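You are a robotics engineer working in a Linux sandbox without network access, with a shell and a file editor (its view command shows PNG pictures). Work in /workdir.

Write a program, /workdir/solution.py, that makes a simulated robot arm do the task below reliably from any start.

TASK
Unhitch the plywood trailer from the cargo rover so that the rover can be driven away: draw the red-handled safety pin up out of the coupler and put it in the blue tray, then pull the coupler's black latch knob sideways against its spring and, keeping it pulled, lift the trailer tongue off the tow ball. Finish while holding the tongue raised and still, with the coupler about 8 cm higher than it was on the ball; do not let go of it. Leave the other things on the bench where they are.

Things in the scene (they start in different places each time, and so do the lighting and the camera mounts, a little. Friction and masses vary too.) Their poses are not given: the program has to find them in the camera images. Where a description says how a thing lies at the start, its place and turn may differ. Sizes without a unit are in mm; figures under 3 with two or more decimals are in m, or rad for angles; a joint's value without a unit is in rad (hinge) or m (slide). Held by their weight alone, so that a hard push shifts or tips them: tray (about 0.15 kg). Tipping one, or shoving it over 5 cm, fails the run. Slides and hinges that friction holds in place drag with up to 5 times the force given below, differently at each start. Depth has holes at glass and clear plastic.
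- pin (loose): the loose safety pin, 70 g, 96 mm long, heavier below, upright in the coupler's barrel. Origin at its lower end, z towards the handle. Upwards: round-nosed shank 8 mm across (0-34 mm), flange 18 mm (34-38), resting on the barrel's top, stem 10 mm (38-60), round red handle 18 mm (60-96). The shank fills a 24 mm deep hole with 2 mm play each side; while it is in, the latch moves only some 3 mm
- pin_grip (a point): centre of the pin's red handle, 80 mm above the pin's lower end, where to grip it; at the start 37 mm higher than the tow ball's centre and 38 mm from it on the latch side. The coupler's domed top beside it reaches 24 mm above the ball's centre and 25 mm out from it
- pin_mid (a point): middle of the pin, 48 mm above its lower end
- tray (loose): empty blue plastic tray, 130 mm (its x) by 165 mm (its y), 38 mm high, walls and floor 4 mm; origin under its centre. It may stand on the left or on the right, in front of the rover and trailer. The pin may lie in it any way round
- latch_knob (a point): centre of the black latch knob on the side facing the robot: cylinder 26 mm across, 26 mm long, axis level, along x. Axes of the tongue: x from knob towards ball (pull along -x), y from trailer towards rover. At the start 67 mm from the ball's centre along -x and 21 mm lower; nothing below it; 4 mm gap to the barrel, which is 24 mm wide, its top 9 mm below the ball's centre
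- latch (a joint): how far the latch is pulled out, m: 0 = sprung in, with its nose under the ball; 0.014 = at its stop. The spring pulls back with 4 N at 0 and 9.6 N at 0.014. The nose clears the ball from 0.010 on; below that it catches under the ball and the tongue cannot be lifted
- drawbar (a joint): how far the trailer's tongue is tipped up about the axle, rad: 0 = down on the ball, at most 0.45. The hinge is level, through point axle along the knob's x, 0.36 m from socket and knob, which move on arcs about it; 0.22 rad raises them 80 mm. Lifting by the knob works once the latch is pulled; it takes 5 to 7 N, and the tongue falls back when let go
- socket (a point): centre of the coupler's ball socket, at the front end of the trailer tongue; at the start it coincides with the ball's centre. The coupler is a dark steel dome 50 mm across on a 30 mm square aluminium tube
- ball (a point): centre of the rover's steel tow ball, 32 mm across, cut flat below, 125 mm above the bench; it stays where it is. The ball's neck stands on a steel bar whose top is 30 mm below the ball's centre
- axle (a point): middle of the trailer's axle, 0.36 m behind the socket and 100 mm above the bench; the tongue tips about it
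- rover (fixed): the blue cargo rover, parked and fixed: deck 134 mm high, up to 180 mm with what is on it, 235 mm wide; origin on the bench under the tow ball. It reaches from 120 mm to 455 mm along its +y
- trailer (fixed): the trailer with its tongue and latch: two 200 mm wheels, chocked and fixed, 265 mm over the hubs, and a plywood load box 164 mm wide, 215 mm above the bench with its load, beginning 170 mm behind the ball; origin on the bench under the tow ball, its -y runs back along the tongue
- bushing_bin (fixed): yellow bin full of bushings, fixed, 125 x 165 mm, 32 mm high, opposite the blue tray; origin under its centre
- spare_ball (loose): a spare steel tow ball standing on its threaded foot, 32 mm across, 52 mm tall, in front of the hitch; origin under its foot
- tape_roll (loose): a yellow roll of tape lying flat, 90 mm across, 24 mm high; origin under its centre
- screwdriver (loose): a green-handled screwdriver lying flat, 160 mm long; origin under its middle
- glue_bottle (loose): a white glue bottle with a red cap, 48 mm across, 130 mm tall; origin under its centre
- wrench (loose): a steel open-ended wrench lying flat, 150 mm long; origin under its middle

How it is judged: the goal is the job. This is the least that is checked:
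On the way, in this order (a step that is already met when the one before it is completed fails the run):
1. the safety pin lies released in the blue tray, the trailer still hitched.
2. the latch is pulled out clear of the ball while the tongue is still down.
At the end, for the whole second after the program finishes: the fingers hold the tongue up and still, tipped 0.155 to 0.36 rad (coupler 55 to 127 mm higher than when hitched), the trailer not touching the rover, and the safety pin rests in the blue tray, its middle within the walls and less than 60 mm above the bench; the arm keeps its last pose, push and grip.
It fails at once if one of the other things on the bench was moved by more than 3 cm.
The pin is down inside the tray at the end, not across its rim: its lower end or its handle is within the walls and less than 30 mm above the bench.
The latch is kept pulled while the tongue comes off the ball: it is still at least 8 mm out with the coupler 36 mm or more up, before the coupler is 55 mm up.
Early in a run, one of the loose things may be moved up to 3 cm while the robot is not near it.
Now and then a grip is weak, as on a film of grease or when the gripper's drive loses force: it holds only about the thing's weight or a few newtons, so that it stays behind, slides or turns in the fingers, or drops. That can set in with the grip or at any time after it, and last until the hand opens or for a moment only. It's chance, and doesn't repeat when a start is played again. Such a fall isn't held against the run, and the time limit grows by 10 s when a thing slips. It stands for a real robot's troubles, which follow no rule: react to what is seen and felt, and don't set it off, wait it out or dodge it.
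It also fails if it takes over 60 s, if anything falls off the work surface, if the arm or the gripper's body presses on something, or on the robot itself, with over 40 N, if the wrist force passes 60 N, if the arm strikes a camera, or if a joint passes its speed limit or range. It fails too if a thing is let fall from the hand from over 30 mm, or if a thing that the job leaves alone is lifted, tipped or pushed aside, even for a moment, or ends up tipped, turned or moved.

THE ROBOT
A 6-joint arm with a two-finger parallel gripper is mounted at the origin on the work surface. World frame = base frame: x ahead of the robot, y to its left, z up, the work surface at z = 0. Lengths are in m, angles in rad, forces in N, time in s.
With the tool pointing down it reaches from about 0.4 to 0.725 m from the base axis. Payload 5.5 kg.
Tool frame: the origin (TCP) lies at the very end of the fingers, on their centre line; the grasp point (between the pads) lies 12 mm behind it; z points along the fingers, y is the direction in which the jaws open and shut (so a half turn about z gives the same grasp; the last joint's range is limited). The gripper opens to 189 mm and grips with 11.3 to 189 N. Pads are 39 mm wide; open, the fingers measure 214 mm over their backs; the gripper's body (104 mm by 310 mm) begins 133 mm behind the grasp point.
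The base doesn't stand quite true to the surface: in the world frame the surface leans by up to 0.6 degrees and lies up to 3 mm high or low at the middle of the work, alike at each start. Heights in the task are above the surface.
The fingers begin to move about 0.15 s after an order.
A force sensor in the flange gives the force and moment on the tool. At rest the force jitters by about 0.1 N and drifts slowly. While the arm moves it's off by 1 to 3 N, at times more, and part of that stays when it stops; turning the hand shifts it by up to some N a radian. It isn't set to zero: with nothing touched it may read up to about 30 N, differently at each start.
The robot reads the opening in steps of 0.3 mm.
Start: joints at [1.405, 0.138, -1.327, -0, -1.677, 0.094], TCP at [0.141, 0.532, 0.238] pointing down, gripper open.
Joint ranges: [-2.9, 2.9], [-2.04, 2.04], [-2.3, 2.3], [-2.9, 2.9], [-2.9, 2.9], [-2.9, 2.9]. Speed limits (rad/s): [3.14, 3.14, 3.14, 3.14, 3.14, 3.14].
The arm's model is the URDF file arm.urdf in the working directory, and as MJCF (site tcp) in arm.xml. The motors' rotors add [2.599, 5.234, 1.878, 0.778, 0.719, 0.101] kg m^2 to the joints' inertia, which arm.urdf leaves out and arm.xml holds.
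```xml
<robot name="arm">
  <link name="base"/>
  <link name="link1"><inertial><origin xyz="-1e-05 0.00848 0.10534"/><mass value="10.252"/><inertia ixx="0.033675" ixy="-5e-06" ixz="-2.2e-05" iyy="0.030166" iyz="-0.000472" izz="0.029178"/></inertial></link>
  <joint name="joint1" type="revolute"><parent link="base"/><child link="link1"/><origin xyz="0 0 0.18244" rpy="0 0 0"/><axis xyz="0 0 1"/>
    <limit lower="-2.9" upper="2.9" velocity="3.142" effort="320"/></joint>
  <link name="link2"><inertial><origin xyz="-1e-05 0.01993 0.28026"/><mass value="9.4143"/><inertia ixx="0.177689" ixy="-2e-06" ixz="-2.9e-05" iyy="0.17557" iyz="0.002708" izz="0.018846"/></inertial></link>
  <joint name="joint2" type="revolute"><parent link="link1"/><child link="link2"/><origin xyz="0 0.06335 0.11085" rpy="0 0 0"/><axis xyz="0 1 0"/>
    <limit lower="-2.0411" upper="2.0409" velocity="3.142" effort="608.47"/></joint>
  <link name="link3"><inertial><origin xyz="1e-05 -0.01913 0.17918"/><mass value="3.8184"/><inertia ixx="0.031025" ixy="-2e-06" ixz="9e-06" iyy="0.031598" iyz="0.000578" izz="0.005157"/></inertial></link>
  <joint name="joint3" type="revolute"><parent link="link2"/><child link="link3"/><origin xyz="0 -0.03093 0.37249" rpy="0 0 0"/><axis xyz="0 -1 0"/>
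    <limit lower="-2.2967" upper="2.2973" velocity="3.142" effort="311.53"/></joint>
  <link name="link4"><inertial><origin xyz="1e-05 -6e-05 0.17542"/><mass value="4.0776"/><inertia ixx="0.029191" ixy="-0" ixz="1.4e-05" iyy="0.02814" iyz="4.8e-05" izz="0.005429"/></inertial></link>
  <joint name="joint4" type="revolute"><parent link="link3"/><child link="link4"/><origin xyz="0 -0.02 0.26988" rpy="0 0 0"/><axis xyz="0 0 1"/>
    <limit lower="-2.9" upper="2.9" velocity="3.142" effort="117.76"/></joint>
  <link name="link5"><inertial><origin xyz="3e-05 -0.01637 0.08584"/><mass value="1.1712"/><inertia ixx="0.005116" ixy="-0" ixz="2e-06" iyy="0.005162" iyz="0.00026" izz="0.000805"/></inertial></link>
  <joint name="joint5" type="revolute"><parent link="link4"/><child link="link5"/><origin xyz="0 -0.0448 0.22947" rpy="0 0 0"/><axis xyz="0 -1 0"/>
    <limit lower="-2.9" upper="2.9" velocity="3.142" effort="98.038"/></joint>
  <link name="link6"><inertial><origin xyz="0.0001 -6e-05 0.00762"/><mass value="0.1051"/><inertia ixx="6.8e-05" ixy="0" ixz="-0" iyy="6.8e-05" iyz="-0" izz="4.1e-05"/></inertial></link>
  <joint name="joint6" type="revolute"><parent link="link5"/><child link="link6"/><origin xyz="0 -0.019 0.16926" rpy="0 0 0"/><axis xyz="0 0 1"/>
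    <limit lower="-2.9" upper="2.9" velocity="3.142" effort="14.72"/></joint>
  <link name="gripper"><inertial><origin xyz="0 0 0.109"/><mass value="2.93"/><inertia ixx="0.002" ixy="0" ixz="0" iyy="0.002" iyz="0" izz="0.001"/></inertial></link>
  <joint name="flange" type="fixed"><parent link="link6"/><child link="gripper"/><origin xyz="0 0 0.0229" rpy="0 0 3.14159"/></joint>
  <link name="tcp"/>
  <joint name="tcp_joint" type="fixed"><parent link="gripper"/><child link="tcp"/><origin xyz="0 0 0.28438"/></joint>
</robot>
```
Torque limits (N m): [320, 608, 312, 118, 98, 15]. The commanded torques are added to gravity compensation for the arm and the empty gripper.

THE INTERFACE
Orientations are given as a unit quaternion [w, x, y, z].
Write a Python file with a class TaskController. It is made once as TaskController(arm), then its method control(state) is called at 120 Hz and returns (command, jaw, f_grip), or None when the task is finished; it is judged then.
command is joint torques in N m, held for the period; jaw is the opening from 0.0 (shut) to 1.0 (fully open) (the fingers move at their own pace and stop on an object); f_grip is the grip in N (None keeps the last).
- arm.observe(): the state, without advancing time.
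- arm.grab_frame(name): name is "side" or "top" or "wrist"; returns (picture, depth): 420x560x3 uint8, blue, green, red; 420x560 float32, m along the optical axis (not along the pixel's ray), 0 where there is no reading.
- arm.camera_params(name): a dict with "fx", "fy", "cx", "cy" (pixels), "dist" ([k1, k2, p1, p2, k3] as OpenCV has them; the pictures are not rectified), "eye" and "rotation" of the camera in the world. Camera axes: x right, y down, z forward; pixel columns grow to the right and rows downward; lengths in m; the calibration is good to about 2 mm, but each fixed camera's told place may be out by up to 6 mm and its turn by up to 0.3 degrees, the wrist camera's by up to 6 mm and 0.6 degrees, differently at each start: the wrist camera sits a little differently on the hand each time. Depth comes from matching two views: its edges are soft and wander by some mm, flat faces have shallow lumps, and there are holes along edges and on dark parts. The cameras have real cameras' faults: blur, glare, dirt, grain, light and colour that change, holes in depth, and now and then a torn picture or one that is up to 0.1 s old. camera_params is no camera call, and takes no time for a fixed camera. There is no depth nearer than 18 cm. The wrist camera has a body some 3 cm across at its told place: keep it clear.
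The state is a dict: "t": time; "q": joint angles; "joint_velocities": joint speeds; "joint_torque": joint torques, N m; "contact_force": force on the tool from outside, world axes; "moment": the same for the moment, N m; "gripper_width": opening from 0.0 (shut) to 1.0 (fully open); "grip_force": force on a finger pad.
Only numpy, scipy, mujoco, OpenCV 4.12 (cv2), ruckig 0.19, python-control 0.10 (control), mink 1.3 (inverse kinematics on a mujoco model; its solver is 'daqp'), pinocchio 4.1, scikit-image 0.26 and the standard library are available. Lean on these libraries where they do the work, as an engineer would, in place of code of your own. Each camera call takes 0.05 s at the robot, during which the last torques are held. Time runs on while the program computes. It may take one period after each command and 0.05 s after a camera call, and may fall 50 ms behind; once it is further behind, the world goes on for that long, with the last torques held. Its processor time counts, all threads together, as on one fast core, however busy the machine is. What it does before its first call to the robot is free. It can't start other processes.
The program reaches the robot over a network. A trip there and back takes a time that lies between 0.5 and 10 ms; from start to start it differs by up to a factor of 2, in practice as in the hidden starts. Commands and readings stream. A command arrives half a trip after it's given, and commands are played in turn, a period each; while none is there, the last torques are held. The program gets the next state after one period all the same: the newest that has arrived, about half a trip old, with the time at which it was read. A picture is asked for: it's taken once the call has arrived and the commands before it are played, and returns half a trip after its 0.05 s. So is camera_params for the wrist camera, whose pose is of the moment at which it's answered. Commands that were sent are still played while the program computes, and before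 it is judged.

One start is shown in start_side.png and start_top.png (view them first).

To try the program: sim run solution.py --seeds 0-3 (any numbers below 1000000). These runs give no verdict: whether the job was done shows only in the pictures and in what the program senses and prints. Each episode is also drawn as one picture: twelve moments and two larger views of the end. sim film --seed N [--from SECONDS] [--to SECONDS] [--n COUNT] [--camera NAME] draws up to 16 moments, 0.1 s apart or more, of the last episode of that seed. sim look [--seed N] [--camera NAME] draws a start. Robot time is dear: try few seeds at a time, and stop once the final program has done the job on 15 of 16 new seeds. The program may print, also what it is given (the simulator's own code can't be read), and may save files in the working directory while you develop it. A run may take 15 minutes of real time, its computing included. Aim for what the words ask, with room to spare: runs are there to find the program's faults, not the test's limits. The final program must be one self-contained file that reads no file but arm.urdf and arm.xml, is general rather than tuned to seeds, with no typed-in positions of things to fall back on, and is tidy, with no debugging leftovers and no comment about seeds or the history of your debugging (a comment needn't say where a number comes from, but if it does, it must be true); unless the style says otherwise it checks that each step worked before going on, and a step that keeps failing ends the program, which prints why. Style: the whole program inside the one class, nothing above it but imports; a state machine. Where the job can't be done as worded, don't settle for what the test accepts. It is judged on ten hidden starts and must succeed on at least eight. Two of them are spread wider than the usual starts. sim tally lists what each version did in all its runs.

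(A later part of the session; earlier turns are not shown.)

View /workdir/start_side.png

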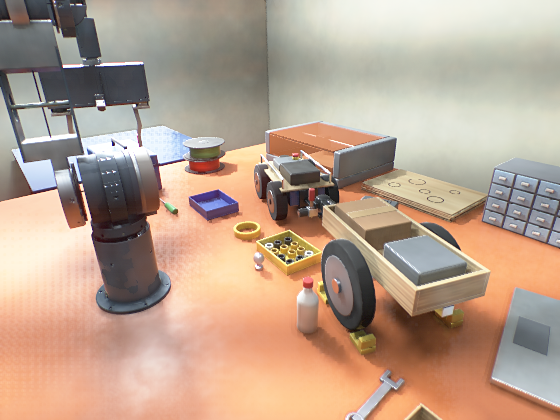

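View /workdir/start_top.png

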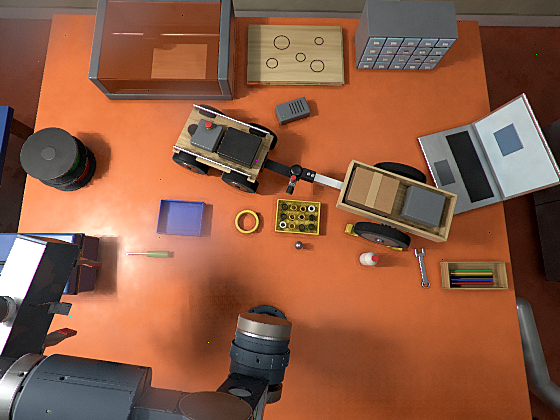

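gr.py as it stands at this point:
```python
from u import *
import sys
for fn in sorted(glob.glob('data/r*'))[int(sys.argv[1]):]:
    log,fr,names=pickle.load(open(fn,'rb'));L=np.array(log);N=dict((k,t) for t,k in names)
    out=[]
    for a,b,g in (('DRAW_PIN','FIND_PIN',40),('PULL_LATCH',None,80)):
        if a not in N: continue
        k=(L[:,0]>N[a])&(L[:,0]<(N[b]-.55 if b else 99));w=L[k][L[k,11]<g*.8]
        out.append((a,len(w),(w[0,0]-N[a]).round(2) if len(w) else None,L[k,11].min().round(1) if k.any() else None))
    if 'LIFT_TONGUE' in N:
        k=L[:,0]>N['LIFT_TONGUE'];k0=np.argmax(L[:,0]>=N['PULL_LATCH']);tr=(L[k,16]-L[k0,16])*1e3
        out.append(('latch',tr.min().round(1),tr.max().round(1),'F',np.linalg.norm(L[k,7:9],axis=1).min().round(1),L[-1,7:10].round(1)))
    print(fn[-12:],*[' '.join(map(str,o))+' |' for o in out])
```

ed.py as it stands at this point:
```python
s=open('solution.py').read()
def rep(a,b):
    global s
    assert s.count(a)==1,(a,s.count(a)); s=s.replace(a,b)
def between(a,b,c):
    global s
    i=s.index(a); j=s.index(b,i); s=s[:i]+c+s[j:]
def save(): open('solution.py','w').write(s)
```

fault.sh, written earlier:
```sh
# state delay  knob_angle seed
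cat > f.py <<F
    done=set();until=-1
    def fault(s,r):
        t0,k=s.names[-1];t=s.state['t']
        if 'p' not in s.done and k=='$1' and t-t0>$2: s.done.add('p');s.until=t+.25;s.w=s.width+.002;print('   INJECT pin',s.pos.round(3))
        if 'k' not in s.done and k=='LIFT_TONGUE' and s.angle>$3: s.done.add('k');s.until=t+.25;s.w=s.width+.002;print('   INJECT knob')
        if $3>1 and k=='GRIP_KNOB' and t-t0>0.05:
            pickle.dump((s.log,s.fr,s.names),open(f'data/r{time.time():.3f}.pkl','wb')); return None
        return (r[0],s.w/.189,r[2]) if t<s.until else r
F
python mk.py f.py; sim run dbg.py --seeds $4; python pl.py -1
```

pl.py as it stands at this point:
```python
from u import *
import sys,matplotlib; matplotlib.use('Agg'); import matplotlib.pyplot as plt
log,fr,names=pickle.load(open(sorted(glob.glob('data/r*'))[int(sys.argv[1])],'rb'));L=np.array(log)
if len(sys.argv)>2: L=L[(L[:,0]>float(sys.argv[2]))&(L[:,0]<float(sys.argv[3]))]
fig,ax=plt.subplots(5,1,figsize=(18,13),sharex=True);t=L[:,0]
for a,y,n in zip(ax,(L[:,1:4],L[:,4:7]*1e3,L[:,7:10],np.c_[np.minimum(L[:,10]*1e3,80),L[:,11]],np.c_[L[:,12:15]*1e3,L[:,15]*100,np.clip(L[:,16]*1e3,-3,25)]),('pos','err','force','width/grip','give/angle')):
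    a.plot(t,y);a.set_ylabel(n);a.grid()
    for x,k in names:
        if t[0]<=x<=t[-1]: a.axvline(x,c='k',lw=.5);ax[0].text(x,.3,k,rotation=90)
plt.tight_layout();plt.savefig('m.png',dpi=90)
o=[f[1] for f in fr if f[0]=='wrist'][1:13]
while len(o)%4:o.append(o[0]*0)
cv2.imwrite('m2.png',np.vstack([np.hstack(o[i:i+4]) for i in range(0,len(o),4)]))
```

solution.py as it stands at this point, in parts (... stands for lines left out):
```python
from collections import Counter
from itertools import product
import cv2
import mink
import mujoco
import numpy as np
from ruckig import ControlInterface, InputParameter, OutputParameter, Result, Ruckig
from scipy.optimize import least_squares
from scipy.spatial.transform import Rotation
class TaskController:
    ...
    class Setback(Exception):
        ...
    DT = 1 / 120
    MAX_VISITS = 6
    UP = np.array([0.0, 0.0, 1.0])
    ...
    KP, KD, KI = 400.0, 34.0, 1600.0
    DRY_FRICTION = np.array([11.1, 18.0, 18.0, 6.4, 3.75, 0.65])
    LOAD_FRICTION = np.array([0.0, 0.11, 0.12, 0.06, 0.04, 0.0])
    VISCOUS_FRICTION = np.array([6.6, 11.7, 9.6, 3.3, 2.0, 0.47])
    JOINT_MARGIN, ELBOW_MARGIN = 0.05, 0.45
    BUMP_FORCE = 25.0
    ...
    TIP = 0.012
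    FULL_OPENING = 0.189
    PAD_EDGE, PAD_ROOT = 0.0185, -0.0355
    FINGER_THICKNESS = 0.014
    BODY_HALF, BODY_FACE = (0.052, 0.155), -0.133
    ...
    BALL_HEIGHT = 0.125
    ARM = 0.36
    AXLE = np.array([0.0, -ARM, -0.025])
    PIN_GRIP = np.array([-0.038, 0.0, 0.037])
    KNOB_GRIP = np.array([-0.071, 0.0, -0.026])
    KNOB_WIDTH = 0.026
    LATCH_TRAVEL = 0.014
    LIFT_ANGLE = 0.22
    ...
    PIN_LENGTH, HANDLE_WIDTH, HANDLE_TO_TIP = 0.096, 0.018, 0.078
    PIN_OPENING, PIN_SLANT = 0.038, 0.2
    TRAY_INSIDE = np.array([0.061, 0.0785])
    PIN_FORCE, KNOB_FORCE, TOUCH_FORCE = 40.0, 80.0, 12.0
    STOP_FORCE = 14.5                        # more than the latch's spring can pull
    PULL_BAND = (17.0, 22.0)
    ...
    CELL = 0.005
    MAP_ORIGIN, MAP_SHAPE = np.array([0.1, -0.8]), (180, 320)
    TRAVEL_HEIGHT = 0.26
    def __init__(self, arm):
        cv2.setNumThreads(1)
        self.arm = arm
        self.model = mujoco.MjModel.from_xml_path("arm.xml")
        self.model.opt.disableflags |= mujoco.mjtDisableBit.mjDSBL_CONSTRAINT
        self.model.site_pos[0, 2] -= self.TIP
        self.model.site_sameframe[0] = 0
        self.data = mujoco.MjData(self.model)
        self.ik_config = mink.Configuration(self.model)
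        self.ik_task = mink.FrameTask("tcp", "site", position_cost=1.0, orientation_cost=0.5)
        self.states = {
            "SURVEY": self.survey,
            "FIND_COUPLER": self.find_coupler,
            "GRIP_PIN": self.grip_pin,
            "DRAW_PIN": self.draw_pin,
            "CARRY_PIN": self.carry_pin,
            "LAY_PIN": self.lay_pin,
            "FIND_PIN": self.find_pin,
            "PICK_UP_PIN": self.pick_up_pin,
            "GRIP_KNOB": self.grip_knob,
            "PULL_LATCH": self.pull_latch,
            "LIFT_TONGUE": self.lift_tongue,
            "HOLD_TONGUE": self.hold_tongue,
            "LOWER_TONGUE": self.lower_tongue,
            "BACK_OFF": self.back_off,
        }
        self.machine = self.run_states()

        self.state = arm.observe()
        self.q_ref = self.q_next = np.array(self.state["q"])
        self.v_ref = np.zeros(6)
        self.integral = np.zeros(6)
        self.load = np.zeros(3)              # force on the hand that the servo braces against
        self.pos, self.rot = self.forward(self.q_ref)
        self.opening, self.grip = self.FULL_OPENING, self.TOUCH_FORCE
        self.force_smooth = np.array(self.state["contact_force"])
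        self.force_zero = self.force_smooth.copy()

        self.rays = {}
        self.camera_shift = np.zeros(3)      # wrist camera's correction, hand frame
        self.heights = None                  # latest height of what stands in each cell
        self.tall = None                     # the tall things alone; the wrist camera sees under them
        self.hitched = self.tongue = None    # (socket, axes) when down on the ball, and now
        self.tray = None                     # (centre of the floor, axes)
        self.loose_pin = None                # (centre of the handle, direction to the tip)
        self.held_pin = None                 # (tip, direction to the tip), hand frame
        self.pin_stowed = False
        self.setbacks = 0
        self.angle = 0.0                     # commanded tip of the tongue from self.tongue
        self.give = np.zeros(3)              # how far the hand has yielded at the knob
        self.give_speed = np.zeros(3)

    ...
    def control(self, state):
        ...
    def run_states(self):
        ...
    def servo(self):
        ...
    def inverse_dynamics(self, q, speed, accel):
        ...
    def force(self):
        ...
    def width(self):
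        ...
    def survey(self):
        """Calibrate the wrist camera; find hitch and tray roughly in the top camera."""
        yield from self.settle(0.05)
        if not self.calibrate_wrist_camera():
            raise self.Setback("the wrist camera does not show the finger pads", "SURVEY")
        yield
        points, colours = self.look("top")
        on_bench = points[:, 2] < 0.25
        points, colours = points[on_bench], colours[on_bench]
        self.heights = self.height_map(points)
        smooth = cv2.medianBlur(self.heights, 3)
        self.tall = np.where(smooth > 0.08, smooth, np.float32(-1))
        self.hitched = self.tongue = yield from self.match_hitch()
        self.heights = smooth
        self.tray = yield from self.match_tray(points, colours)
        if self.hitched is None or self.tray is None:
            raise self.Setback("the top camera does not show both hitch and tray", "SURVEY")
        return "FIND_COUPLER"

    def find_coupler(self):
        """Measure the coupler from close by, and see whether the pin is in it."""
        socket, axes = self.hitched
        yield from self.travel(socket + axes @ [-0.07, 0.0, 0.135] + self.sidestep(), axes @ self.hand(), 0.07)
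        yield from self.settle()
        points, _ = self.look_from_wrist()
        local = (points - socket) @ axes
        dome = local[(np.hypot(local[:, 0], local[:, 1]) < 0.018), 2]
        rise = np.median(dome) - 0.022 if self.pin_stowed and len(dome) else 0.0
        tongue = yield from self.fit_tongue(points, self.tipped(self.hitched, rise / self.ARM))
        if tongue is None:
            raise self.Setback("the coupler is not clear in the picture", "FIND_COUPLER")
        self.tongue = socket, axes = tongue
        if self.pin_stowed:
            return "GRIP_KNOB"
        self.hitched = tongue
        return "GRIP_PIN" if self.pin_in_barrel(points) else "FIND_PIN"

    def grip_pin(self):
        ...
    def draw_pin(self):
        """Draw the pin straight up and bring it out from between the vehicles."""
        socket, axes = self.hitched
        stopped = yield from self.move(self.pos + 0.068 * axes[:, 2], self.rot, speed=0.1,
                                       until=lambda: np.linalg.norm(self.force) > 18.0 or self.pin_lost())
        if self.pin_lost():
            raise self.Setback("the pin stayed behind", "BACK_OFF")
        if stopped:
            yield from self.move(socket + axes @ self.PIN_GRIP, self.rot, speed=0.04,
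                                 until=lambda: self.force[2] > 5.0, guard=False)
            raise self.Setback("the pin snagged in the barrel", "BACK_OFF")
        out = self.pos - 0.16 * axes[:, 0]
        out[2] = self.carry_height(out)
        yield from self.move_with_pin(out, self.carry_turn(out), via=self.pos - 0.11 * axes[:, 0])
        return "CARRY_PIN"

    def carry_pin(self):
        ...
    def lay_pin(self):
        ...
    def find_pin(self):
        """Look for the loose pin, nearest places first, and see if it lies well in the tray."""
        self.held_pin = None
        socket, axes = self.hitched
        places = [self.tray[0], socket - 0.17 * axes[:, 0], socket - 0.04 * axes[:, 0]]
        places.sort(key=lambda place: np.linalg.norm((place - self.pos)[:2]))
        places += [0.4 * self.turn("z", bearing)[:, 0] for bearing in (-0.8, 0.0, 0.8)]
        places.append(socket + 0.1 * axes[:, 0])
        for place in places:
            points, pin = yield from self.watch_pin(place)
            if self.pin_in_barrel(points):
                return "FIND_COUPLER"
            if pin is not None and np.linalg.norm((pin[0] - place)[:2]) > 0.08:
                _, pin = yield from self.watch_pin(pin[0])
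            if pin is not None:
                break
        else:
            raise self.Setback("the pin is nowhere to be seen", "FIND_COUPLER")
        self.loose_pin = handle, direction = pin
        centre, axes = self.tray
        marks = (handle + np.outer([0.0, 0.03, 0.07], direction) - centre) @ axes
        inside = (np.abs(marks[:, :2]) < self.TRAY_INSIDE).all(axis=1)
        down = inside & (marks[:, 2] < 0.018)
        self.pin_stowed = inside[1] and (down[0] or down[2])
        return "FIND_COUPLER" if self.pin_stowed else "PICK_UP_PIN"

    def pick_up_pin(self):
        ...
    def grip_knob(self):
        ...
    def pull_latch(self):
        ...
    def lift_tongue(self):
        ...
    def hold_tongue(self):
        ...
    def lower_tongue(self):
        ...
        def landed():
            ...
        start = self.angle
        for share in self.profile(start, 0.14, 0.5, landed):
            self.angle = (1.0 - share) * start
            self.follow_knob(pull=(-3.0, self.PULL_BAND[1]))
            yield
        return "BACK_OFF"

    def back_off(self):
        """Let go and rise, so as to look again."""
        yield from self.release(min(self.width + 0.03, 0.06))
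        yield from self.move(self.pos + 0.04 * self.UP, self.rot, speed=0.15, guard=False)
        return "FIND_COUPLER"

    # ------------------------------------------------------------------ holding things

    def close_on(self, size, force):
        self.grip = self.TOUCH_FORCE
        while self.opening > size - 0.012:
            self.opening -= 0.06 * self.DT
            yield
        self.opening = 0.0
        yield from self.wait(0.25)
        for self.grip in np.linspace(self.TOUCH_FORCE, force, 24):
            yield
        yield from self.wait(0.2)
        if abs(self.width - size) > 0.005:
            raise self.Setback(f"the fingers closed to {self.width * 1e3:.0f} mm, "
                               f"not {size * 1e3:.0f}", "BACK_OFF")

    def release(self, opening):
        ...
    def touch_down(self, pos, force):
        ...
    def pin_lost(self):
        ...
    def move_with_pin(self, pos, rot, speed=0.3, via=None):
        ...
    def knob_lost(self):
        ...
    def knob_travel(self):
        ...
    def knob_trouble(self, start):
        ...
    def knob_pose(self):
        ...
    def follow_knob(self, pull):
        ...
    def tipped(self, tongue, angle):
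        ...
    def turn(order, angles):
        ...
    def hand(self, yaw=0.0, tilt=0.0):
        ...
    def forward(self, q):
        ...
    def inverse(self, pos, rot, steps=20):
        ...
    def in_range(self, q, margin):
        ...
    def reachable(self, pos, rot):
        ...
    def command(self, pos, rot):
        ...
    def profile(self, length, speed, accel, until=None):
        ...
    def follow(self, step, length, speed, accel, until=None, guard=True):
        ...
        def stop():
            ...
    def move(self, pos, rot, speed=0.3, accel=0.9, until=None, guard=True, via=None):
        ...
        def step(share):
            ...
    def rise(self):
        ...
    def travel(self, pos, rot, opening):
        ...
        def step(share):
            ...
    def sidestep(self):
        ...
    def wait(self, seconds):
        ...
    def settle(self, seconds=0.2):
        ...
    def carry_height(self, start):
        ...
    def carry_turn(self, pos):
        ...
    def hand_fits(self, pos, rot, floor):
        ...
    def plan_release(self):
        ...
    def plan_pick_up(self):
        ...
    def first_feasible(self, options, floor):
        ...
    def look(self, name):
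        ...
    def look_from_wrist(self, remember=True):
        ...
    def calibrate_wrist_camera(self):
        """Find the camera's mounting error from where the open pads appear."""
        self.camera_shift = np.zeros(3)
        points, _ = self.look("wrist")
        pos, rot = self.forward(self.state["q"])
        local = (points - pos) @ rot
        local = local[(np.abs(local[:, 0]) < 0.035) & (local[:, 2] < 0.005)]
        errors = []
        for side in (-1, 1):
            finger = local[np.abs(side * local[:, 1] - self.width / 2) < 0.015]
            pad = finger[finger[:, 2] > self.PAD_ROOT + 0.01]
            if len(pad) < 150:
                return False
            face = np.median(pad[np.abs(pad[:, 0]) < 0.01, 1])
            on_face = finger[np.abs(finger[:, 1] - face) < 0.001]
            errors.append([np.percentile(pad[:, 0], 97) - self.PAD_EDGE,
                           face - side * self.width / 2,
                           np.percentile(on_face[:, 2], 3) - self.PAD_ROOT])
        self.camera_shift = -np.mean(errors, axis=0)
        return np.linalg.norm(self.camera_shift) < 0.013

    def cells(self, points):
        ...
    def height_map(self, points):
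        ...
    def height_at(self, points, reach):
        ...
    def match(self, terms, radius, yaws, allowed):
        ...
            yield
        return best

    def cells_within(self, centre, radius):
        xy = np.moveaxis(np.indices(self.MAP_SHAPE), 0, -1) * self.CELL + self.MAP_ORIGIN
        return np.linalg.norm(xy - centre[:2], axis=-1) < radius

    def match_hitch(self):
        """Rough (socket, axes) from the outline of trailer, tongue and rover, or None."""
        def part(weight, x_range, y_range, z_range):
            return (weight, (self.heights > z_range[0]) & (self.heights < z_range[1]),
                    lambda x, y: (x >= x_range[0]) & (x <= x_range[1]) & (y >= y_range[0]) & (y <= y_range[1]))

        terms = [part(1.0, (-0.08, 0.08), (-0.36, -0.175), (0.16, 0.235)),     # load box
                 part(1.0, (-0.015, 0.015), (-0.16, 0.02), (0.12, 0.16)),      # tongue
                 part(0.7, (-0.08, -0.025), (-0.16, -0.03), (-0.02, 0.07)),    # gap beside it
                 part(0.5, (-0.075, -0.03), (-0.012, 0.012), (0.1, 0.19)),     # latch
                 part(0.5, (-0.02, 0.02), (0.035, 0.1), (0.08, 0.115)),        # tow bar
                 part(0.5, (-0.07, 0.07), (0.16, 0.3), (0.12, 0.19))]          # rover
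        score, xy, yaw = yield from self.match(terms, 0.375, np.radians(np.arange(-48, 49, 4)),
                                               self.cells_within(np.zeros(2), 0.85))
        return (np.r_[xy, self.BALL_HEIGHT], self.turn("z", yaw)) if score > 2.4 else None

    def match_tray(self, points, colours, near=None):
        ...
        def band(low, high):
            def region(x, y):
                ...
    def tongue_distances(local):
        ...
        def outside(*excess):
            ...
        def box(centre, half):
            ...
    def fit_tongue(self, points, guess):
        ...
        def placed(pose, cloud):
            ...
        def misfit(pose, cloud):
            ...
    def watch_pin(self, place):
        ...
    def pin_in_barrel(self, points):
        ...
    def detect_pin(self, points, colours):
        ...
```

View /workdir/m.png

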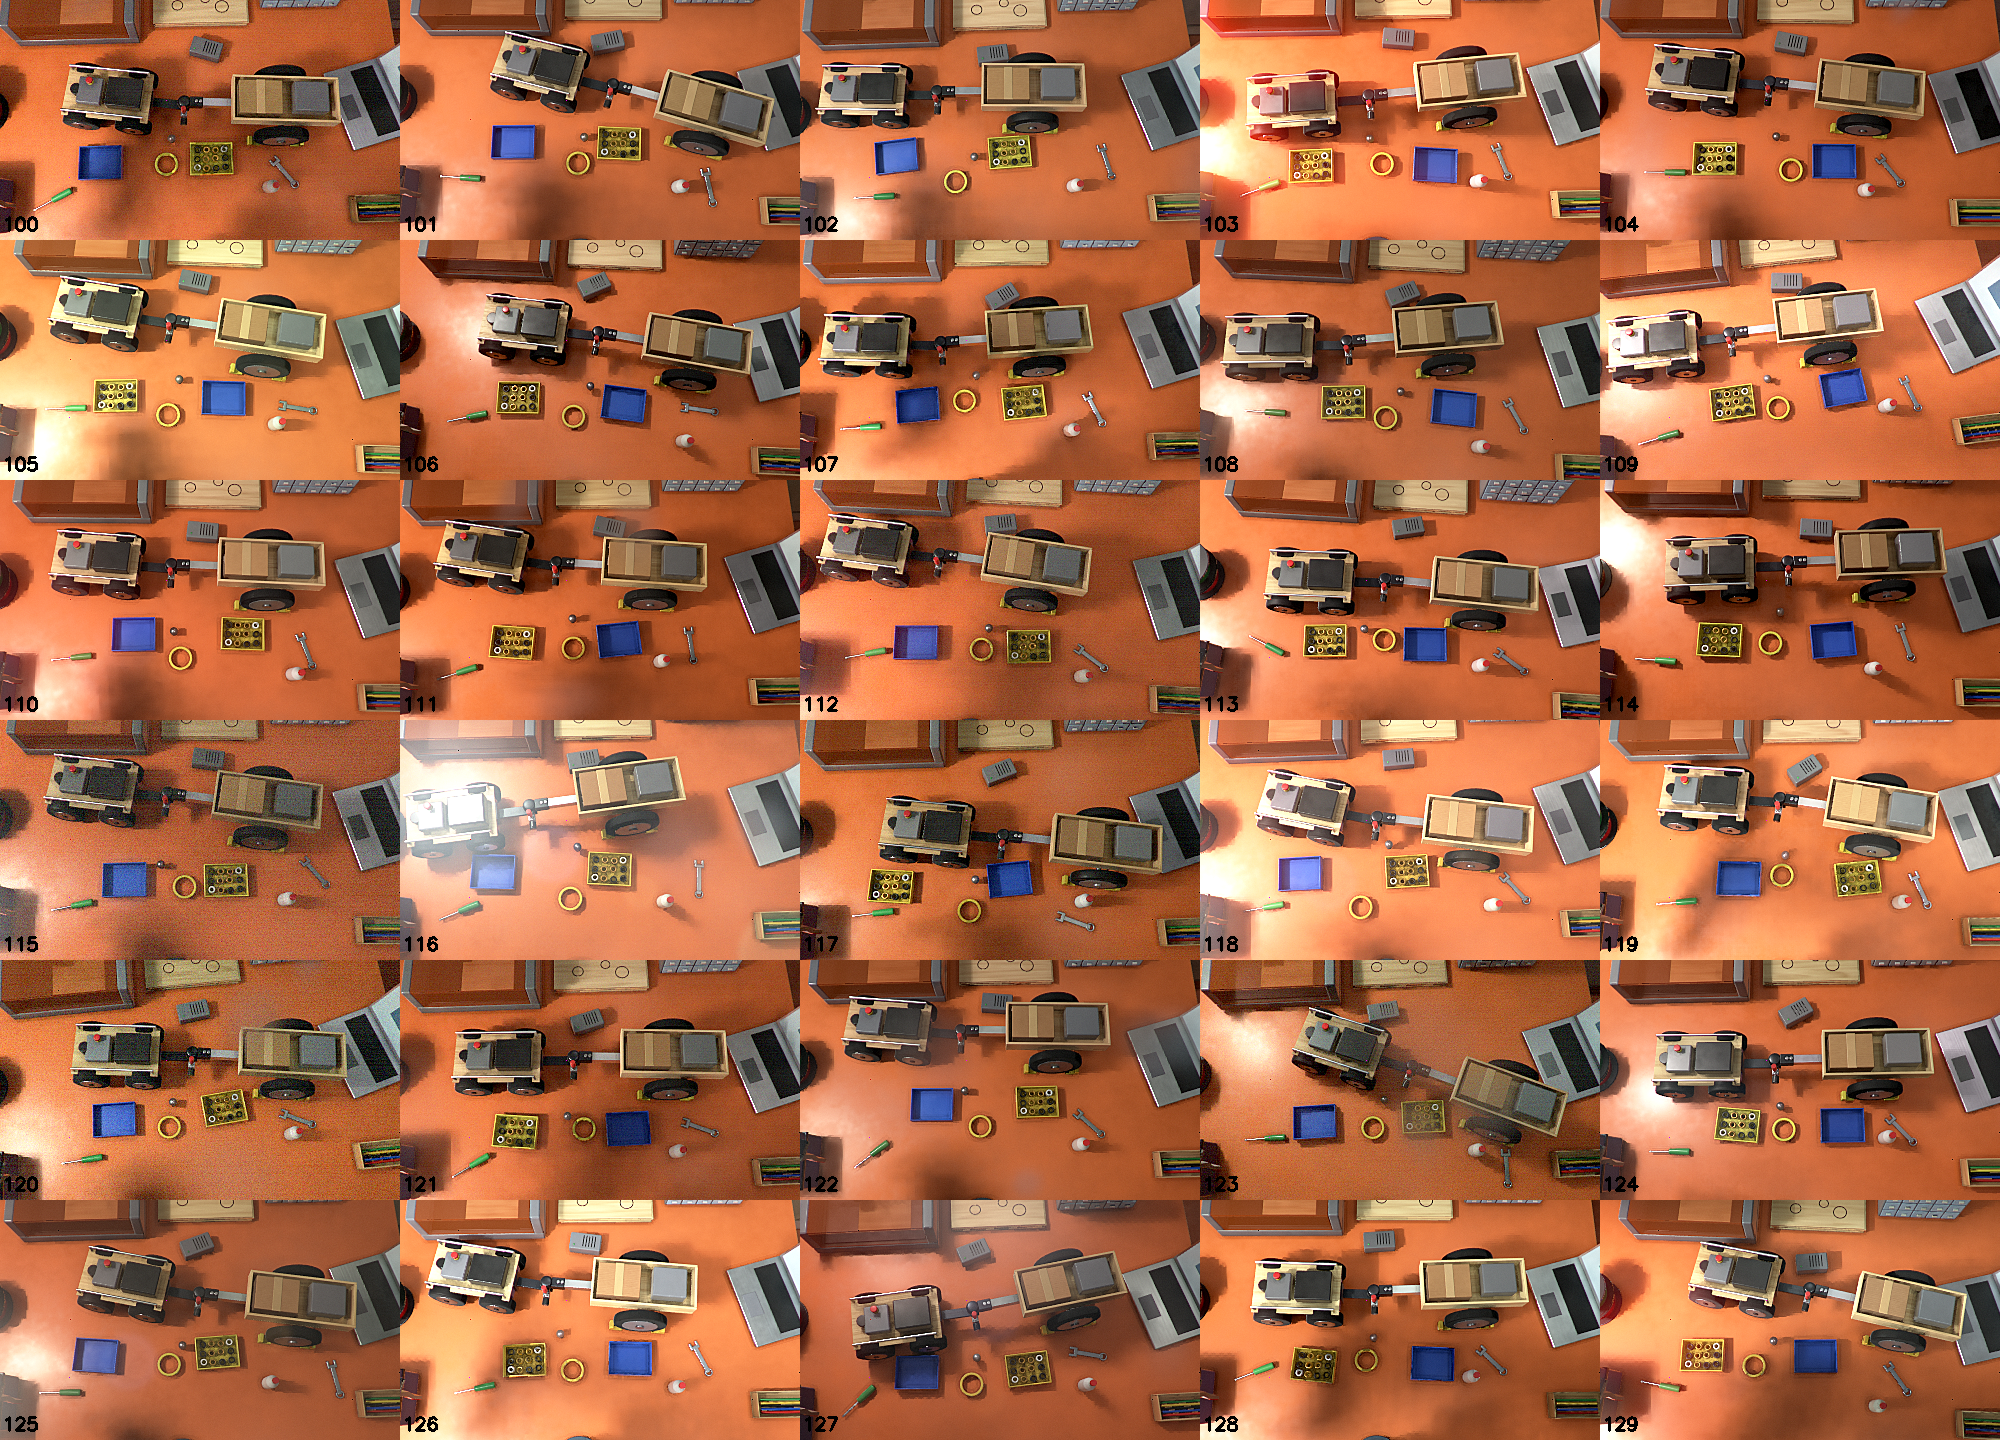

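```bash
cd /workdir; python mk.py; sim run dbg.py --seeds 103,113,116,117,123,127 | grep -v -E "^ +[0-9.]+ s  (SURVEY|GRIP|DRAW|CARRY|PULL|LIFT|HOLD)"; sim tally | tail -2; python gr.py -6
```

```text
seed 103: ran (27.32 s, 0.62 s of it while the program computed)
  peaks (forces smoothed over 0.04 s; joint_speed as a share of its limit): {'wrist_N': 21.97, 'joint_speed': 0.54}
  printed:
      1.4 s  FIND_COUPLER
      9.8 s  LAY_PIN
       plan [ 0.336 -0.249  0.061] [-120.   34.  180.]
     14.7 s  FIND_PIN
       pin [ 0.32  -0.274  0.011] [0.5  0.87 0.  ] tray [ 0.342 -0.238  0.002]
     18.2 s  FIND_COUPLER
             the coupler is 78 mm up
     26.0 s  Done: pin in the tray, tongue held up.
seed 113: ran (26.27 s, 0.61 s of it while the program computed)
  peaks (forces smoothed over 0.04 s; joint_speed as a share of its limit): {'wrist_N': 22.56, 'joint_speed': 0.54}
  printed:
      1.4 s  FIND_COUPLER
      9.6 s  LAY_PIN
       plan [ 0.412 -0.149  0.06 ] [ 90.  34. 180.]
     14.2 s  FIND_PIN
       pin [ 0.413 -0.124  0.01 ] [-0. -1.  0.] tray [ 0.412 -0.162  0.002]
     17.3 s  FIND_COUPLER
             the coupler is 80 mm up
     25.0 s  Done: pin in the tray, tongue held up.
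seed 116: ran (26.39 s, 0.64 s of it while the program computed)
  peaks (forces smoothed over 0.04 s; joint_speed as a share of its limit): {'wrist_N': 20.75, 'joint_speed': 0.51}
  printed:
      1.4 s  FIND_COUPLER
      9.6 s  LAY_PIN
       plan [0.438 0.319 0.064] [-90.  34. 180.]
     14.1 s  FIND_PIN
       pin [0.438 0.29  0.013] [0. 1. 0.] tray [0.438 0.332 0.006]
     17.3 s  FIND_COUPLER
             the coupler is 79 mm up
     25.1 s  Done: pin in the tray, tongue held up.
seed 117: ran (25.95 s, 0.7 s of it while the program computed)
  peaks (forces smoothed over 0.04 s; joint_speed as a share of its limit): {'wrist_N': 24.55, 'joint_speed': 0.54}
  printed:
      1.4 s  FIND_COUPLER
      9.5 s  LAY_PIN
       plan [ 0.412 -0.124  0.061] [ 90.  34. 180.]
     14.0 s  FIND_PIN
       pin [ 0.413 -0.099  0.011] [-0. -1.  0.] tray [ 0.412 -0.138  0.003]
     17.1 s  FIND_COUPLER
             the coupler is 79 mm up
     24.6 s  Done: pin in the tray, tongue held up.
seed 123: ran (27.22 s, 0.62 s of it while the program computed)
  peaks (forces smoothed over 0.04 s; joint_speed as a share of its limit): {'wrist_N': 22.87, 'joint_speed': 0.54}
  printed:
      1.4 s  FIND_COUPLER
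     10.2 s  LAY_PIN
       plan [0.421 0.25  0.064] [ 75.  34. 180.]
     14.7 s  FIND_PIN
       pin [0.428 0.272 0.014] [-0.31 -0.95  0.  ] tray [0.422 0.242 0.005]
     18.0 s  FIND_COUPLER
             the coupler is 79 mm up
     25.9 s  Done: pin in the tray, tongue held up.
seed 127: ran (27.07 s, 0.56 s of it while the program computed)
  peaks (forces smoothed over 0.04 s; joint_speed as a share of its limit): {'wrist_N': 20.74, 'joint_speed': 0.54}
  printed:
      1.3 s  FIND_COUPLER
      9.9 s  LAY_PIN
       plan [0.371 0.248 0.072] [-105.   26. -180.]
     14.4 s  FIND_PIN
       pin [0.362 0.215 0.012] [0.21 0.98 0.  ] tray [0.373 0.252 0.005]
     17.8 s  FIND_COUPLER
             the coupler is 80 mm up
     25.8 s  Done: pin in the tray, tongue held up.
seed 103 drawn, picture: /workdir/pics/film_33_103.png
seed 113 drawn, picture: /workdir/pics/film_33_113.png
seed 116 drawn, picture: /workdir/pics/film_33_116.png
seed 117 drawn, picture: /workdir/pics/film_33_117.png
seed 123 drawn, picture: /workdir/pics/film_33_123.png
seed 127 drawn, picture: /workdir/pics/film_33_127.png
6 run
version 15, dbg.py: 6 runs, on seeds 103,113,116-117,123,127; peak wrist force 25 N, highest fall 5 mm, largest shift of a thing to be left alone 0 mm
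The program as it stands hasn't run.
7624.703.pkl DRAW_PIN 0 None 39.7 | PULL_LATCH 0 None 80.0 | latch 14.1 14.2 F 16.6 [20.3 -1.6 -7.6] |
7625.893.pkl DRAW_PIN 0 None 39.9 | PULL_LATCH 0 None 80.0 | latch 14.1 14.2 F 16.2 [20.4  0.7 -7.5] |
7626.432.pkl DRAW_PIN 0 None 39.9 | PULL_LATCH 0 None 80.0 | latch 14.1 14.2 F 18.2 [20.9  1.  -8.1] |
7626.574.pkl DRAW_PIN 13 2.38 6.6 | PULL_LATCH 0 None 80.0 | latch 14.1 14.2 F 17.4 [18.5 -3.4 -7.4] |
7649.821.pkl DRAW_PIN 0 None 39.9 | PULL_LATCH 0 None 80.0 | latch 14.0 14.1 F 16.9 [ 17.4 -13.4  -7.7] |
7650.493.pkl DRAW_PIN 0 None 40.0 | PULL_LATCH 0 None 80.0 | latch 14.1 14.3 F 17.2 [19.6  3.5 -6.6] |
```

```bash
cd /workdir; python - <<'E'
from ed import *
between("    def back_off","    # ------------------------------------------------------------------ holding",'''    def back_off(self):
        """Rise clear to try again, letting go unless the pin is being carried."""
        carrying = self.held_pin is not None and not self.pin_lost()
        if not carrying:
            yield from self.release(min(self.width + 0.03, 0.06))
        yield from self.move(self.pos + 0.04 * self.UP, self.rot, speed=0.15, guard=False)
        return "CARRY_PIN" if carrying else "FIND_COUPLER"

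''')
rep("""            raise self.Setback("the pin snagged""","""            self.held_pin = None
            raise self.Setback("the pin snagged""")
rep("""        if not self.calibrate_wrist_camera():
            raise self.Setback("the wrist camera does not show the finger pads", "SURVEY")
""","""        if not self.calibrate_wrist_camera():
            if self.setbacks < 2:
                raise self.Setback("the wrist camera does not show the finger pads", "SURVEY")
            print("         going on with the wrist camera's pose as told")
""")
rep("""        self.camera_shift = -np.mean(errors, axis=0)
        return np.linalg.norm(self.camera_shift) < 0.013
""","""        error = np.mean(errors, axis=0)
        if np.linalg.norm(error) > 0.013:
            return False
        self.camera_shift = -error
        return True
""")
rep("""        for self.grip in np.linspace(self.TOUCH_FORCE, force, 24):
""","""        for grip in np.linspace(self.TOUCH_FORCE, force, 24):
            self.grip = grip
""")
rep("    def close_on(self, size, force):\n",'    def close_on(self, size, force):\n        """Close slowly, build up the grip, and check that a thing of that size is held."""\n')
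rep("""        self.heights = self.height_map(points)
        smooth = cv2.medianBlur(self.heights, 3)
        self.tall = np.where(smooth > 0.08, smooth, np.float32(-1))
        self.hitched = self.tongue = yield from self.match_hitch()
        self.heights = smooth
""","""        heights = self.height_map(points)
        self.heights = cv2.medianBlur(heights, 3)
        self.tall = np.where(self.heights > 0.08, self.heights, np.float32(-1))
        self.hitched = self.tongue = yield from self.match_hitch(heights)
""")
rep("def match_hitch(self):","def match_hitch(self, heights):")
rep("(self.heights > z_range[0]) & (self.heights < z_range[1])","(heights > z_range[0]) & (heights < z_range[1])")
rep("        self.tongue = socket, axes = tongue\n","        self.tongue = tongue\n")
save()
E
sed -i 's/for i in range(0,len(o),4)/for i in range(0,len(o),4)/' pl.py
F='^ +[0-9.]+ s  (SURVEY|GRIP|DRAW|PULL|LIFT|HOLD)'
bash fault.sh CARRY_PIN 0.15 2 5 | grep -vE "$F"; cp m2.png m3.png; bash fault.sh LAY_PIN 0.8 2 8| grep -vE "$F"; cp m2.png m4.png;  bash fault.sh DRAW_PIN 1.35 2 6| grep -vE "$F"; python -c "
import cv2,numpy as np
cv2.imwrite('m.png',np.vstack([cv2.imread(f)[:840] for f in ('m3.png','m4.png','m2.png')])[::1])"; sim tally | tail -4
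```

View /workdir/m.png

```text
seed 5: ran (38.38 s, 0.53 s of it while the program computed)
  peaks (forces smoothed over 0.04 s; joint_speed as a share of its limit): {'wrist_N': 7.17, 'joint_speed': 0.54}
  printed:
      1.3 s  FIND_COUPLER
             the pin stayed behind
      6.2 s  BACK_OFF
      7.2 s  FIND_COUPLER
     13.5 s  CARRY_PIN
       INJECT pin [0.425 0.161 0.158]
             the pin slipped out of the fingers
     14.3 s  FIND_PIN
       pin [0.426 0.028 0.019] [0.   0.87 0.5 ] tray [ 0.428 -0.308 -0.   ]
       pin [0.426 0.025 0.019] [0.   0.87 0.5 ] tray [ 0.428 -0.308 -0.   ]
     17.6 s  PICK_UP_PIN
       plan [0.426 0.073 0.051] [ 90.   0. 180.]
     23.4 s  CARRY_PIN
     26.5 s  LAY_PIN
       plan [ 0.396 -0.321  0.041] [-105.    9. -180.]
     31.8 s  FIND_PIN
       pin [ 0.409 -0.276  0.011] [-0.31 -0.95  0.  ] tray [ 0.397 -0.298  0.002]
     35.5 s  FIND_COUPLER
seed 5 drawn, picture: /workdir/pics/film_34_5.png
1 run
seed 8: ran (15.78 s, 0.57 s of it while the program computed)
  peaks (forces smoothed over 0.04 s; joint_speed as a share of its limit): {'wrist_N': 6.36, 'joint_speed': 0.51}
  printed:
      1.3 s  FIND_COUPLER
      7.8 s  CARRY_PIN
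      9.2 s  LAY_PIN
       plan [0.409 0.231 0.063] [-60.  34. 180.]
       INJECT pin [0.403 0.233 0.155]
             the pin slipped out of the fingers
     10.5 s  FIND_PIN
       pin [0.444 0.188 0.013] [-0.59  0.81  0.  ] tray [0.408 0.238 0.005]
     13.2 s  FIND_COUPLER
seed 8 drawn, picture: /workdir/pics/film_35_8.png
1 run
seed 6: ran (29.41 s, 0.56 s of it while the program computed)
  peaks (forces smoothed over 0.04 s; joint_speed as a share of its limit): {'wrist_N': 6.51, 'joint_speed': 0.54}
  printed:
      1.3 s  FIND_COUPLER
       INJECT pin [0.56  0.041 0.222]
             the pin slipped out of the fingers
      7.7 s  FIND_PIN
       pin [0.406 0.065 0.009] [ 0.98 -0.21  0.  ] tray [ 0.373 -0.253  0.002]
       pin [0.406 0.066 0.009] [ 0.98 -0.21  0.  ] tray [ 0.373 -0.253  0.002]
     10.8 s  PICK_UP_PIN
       plan [0.447 0.057 0.014] [-12.   0. 180.]
     15.8 s  CARRY_PIN
     18.7 s  LAY_PIN
       plan [ 0.41  -0.26   0.024] [-30.  -9. 180.]
     23.6 s  FIND_PIN
       pin [ 0.375 -0.241  0.011] [ 0.87 -0.5   0.  ] tray [ 0.397 -0.253  0.002]
     26.6 s  FIND_COUPLER
seed 6 drawn, picture: /workdir/pics/film_36_6.png
1 run
version 16, dbg.py: 1 runs, on seeds 5; peak wrist force 7 N, highest fall 27 mm, largest shift of a thing to be left alone 0 mm
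version 17, dbg.py: 1 runs, on seeds 8; peak wrist force 6 N, highest fall 60 mm, largest shift of a thing to be left alone 0 mm
version 18, dbg.py: 1 runs, on seeds 6; peak wrist force 6 N, highest fall 91 mm, largest shift of a thing to be left alone 0 mm
The program as it stands hasn't run.
```

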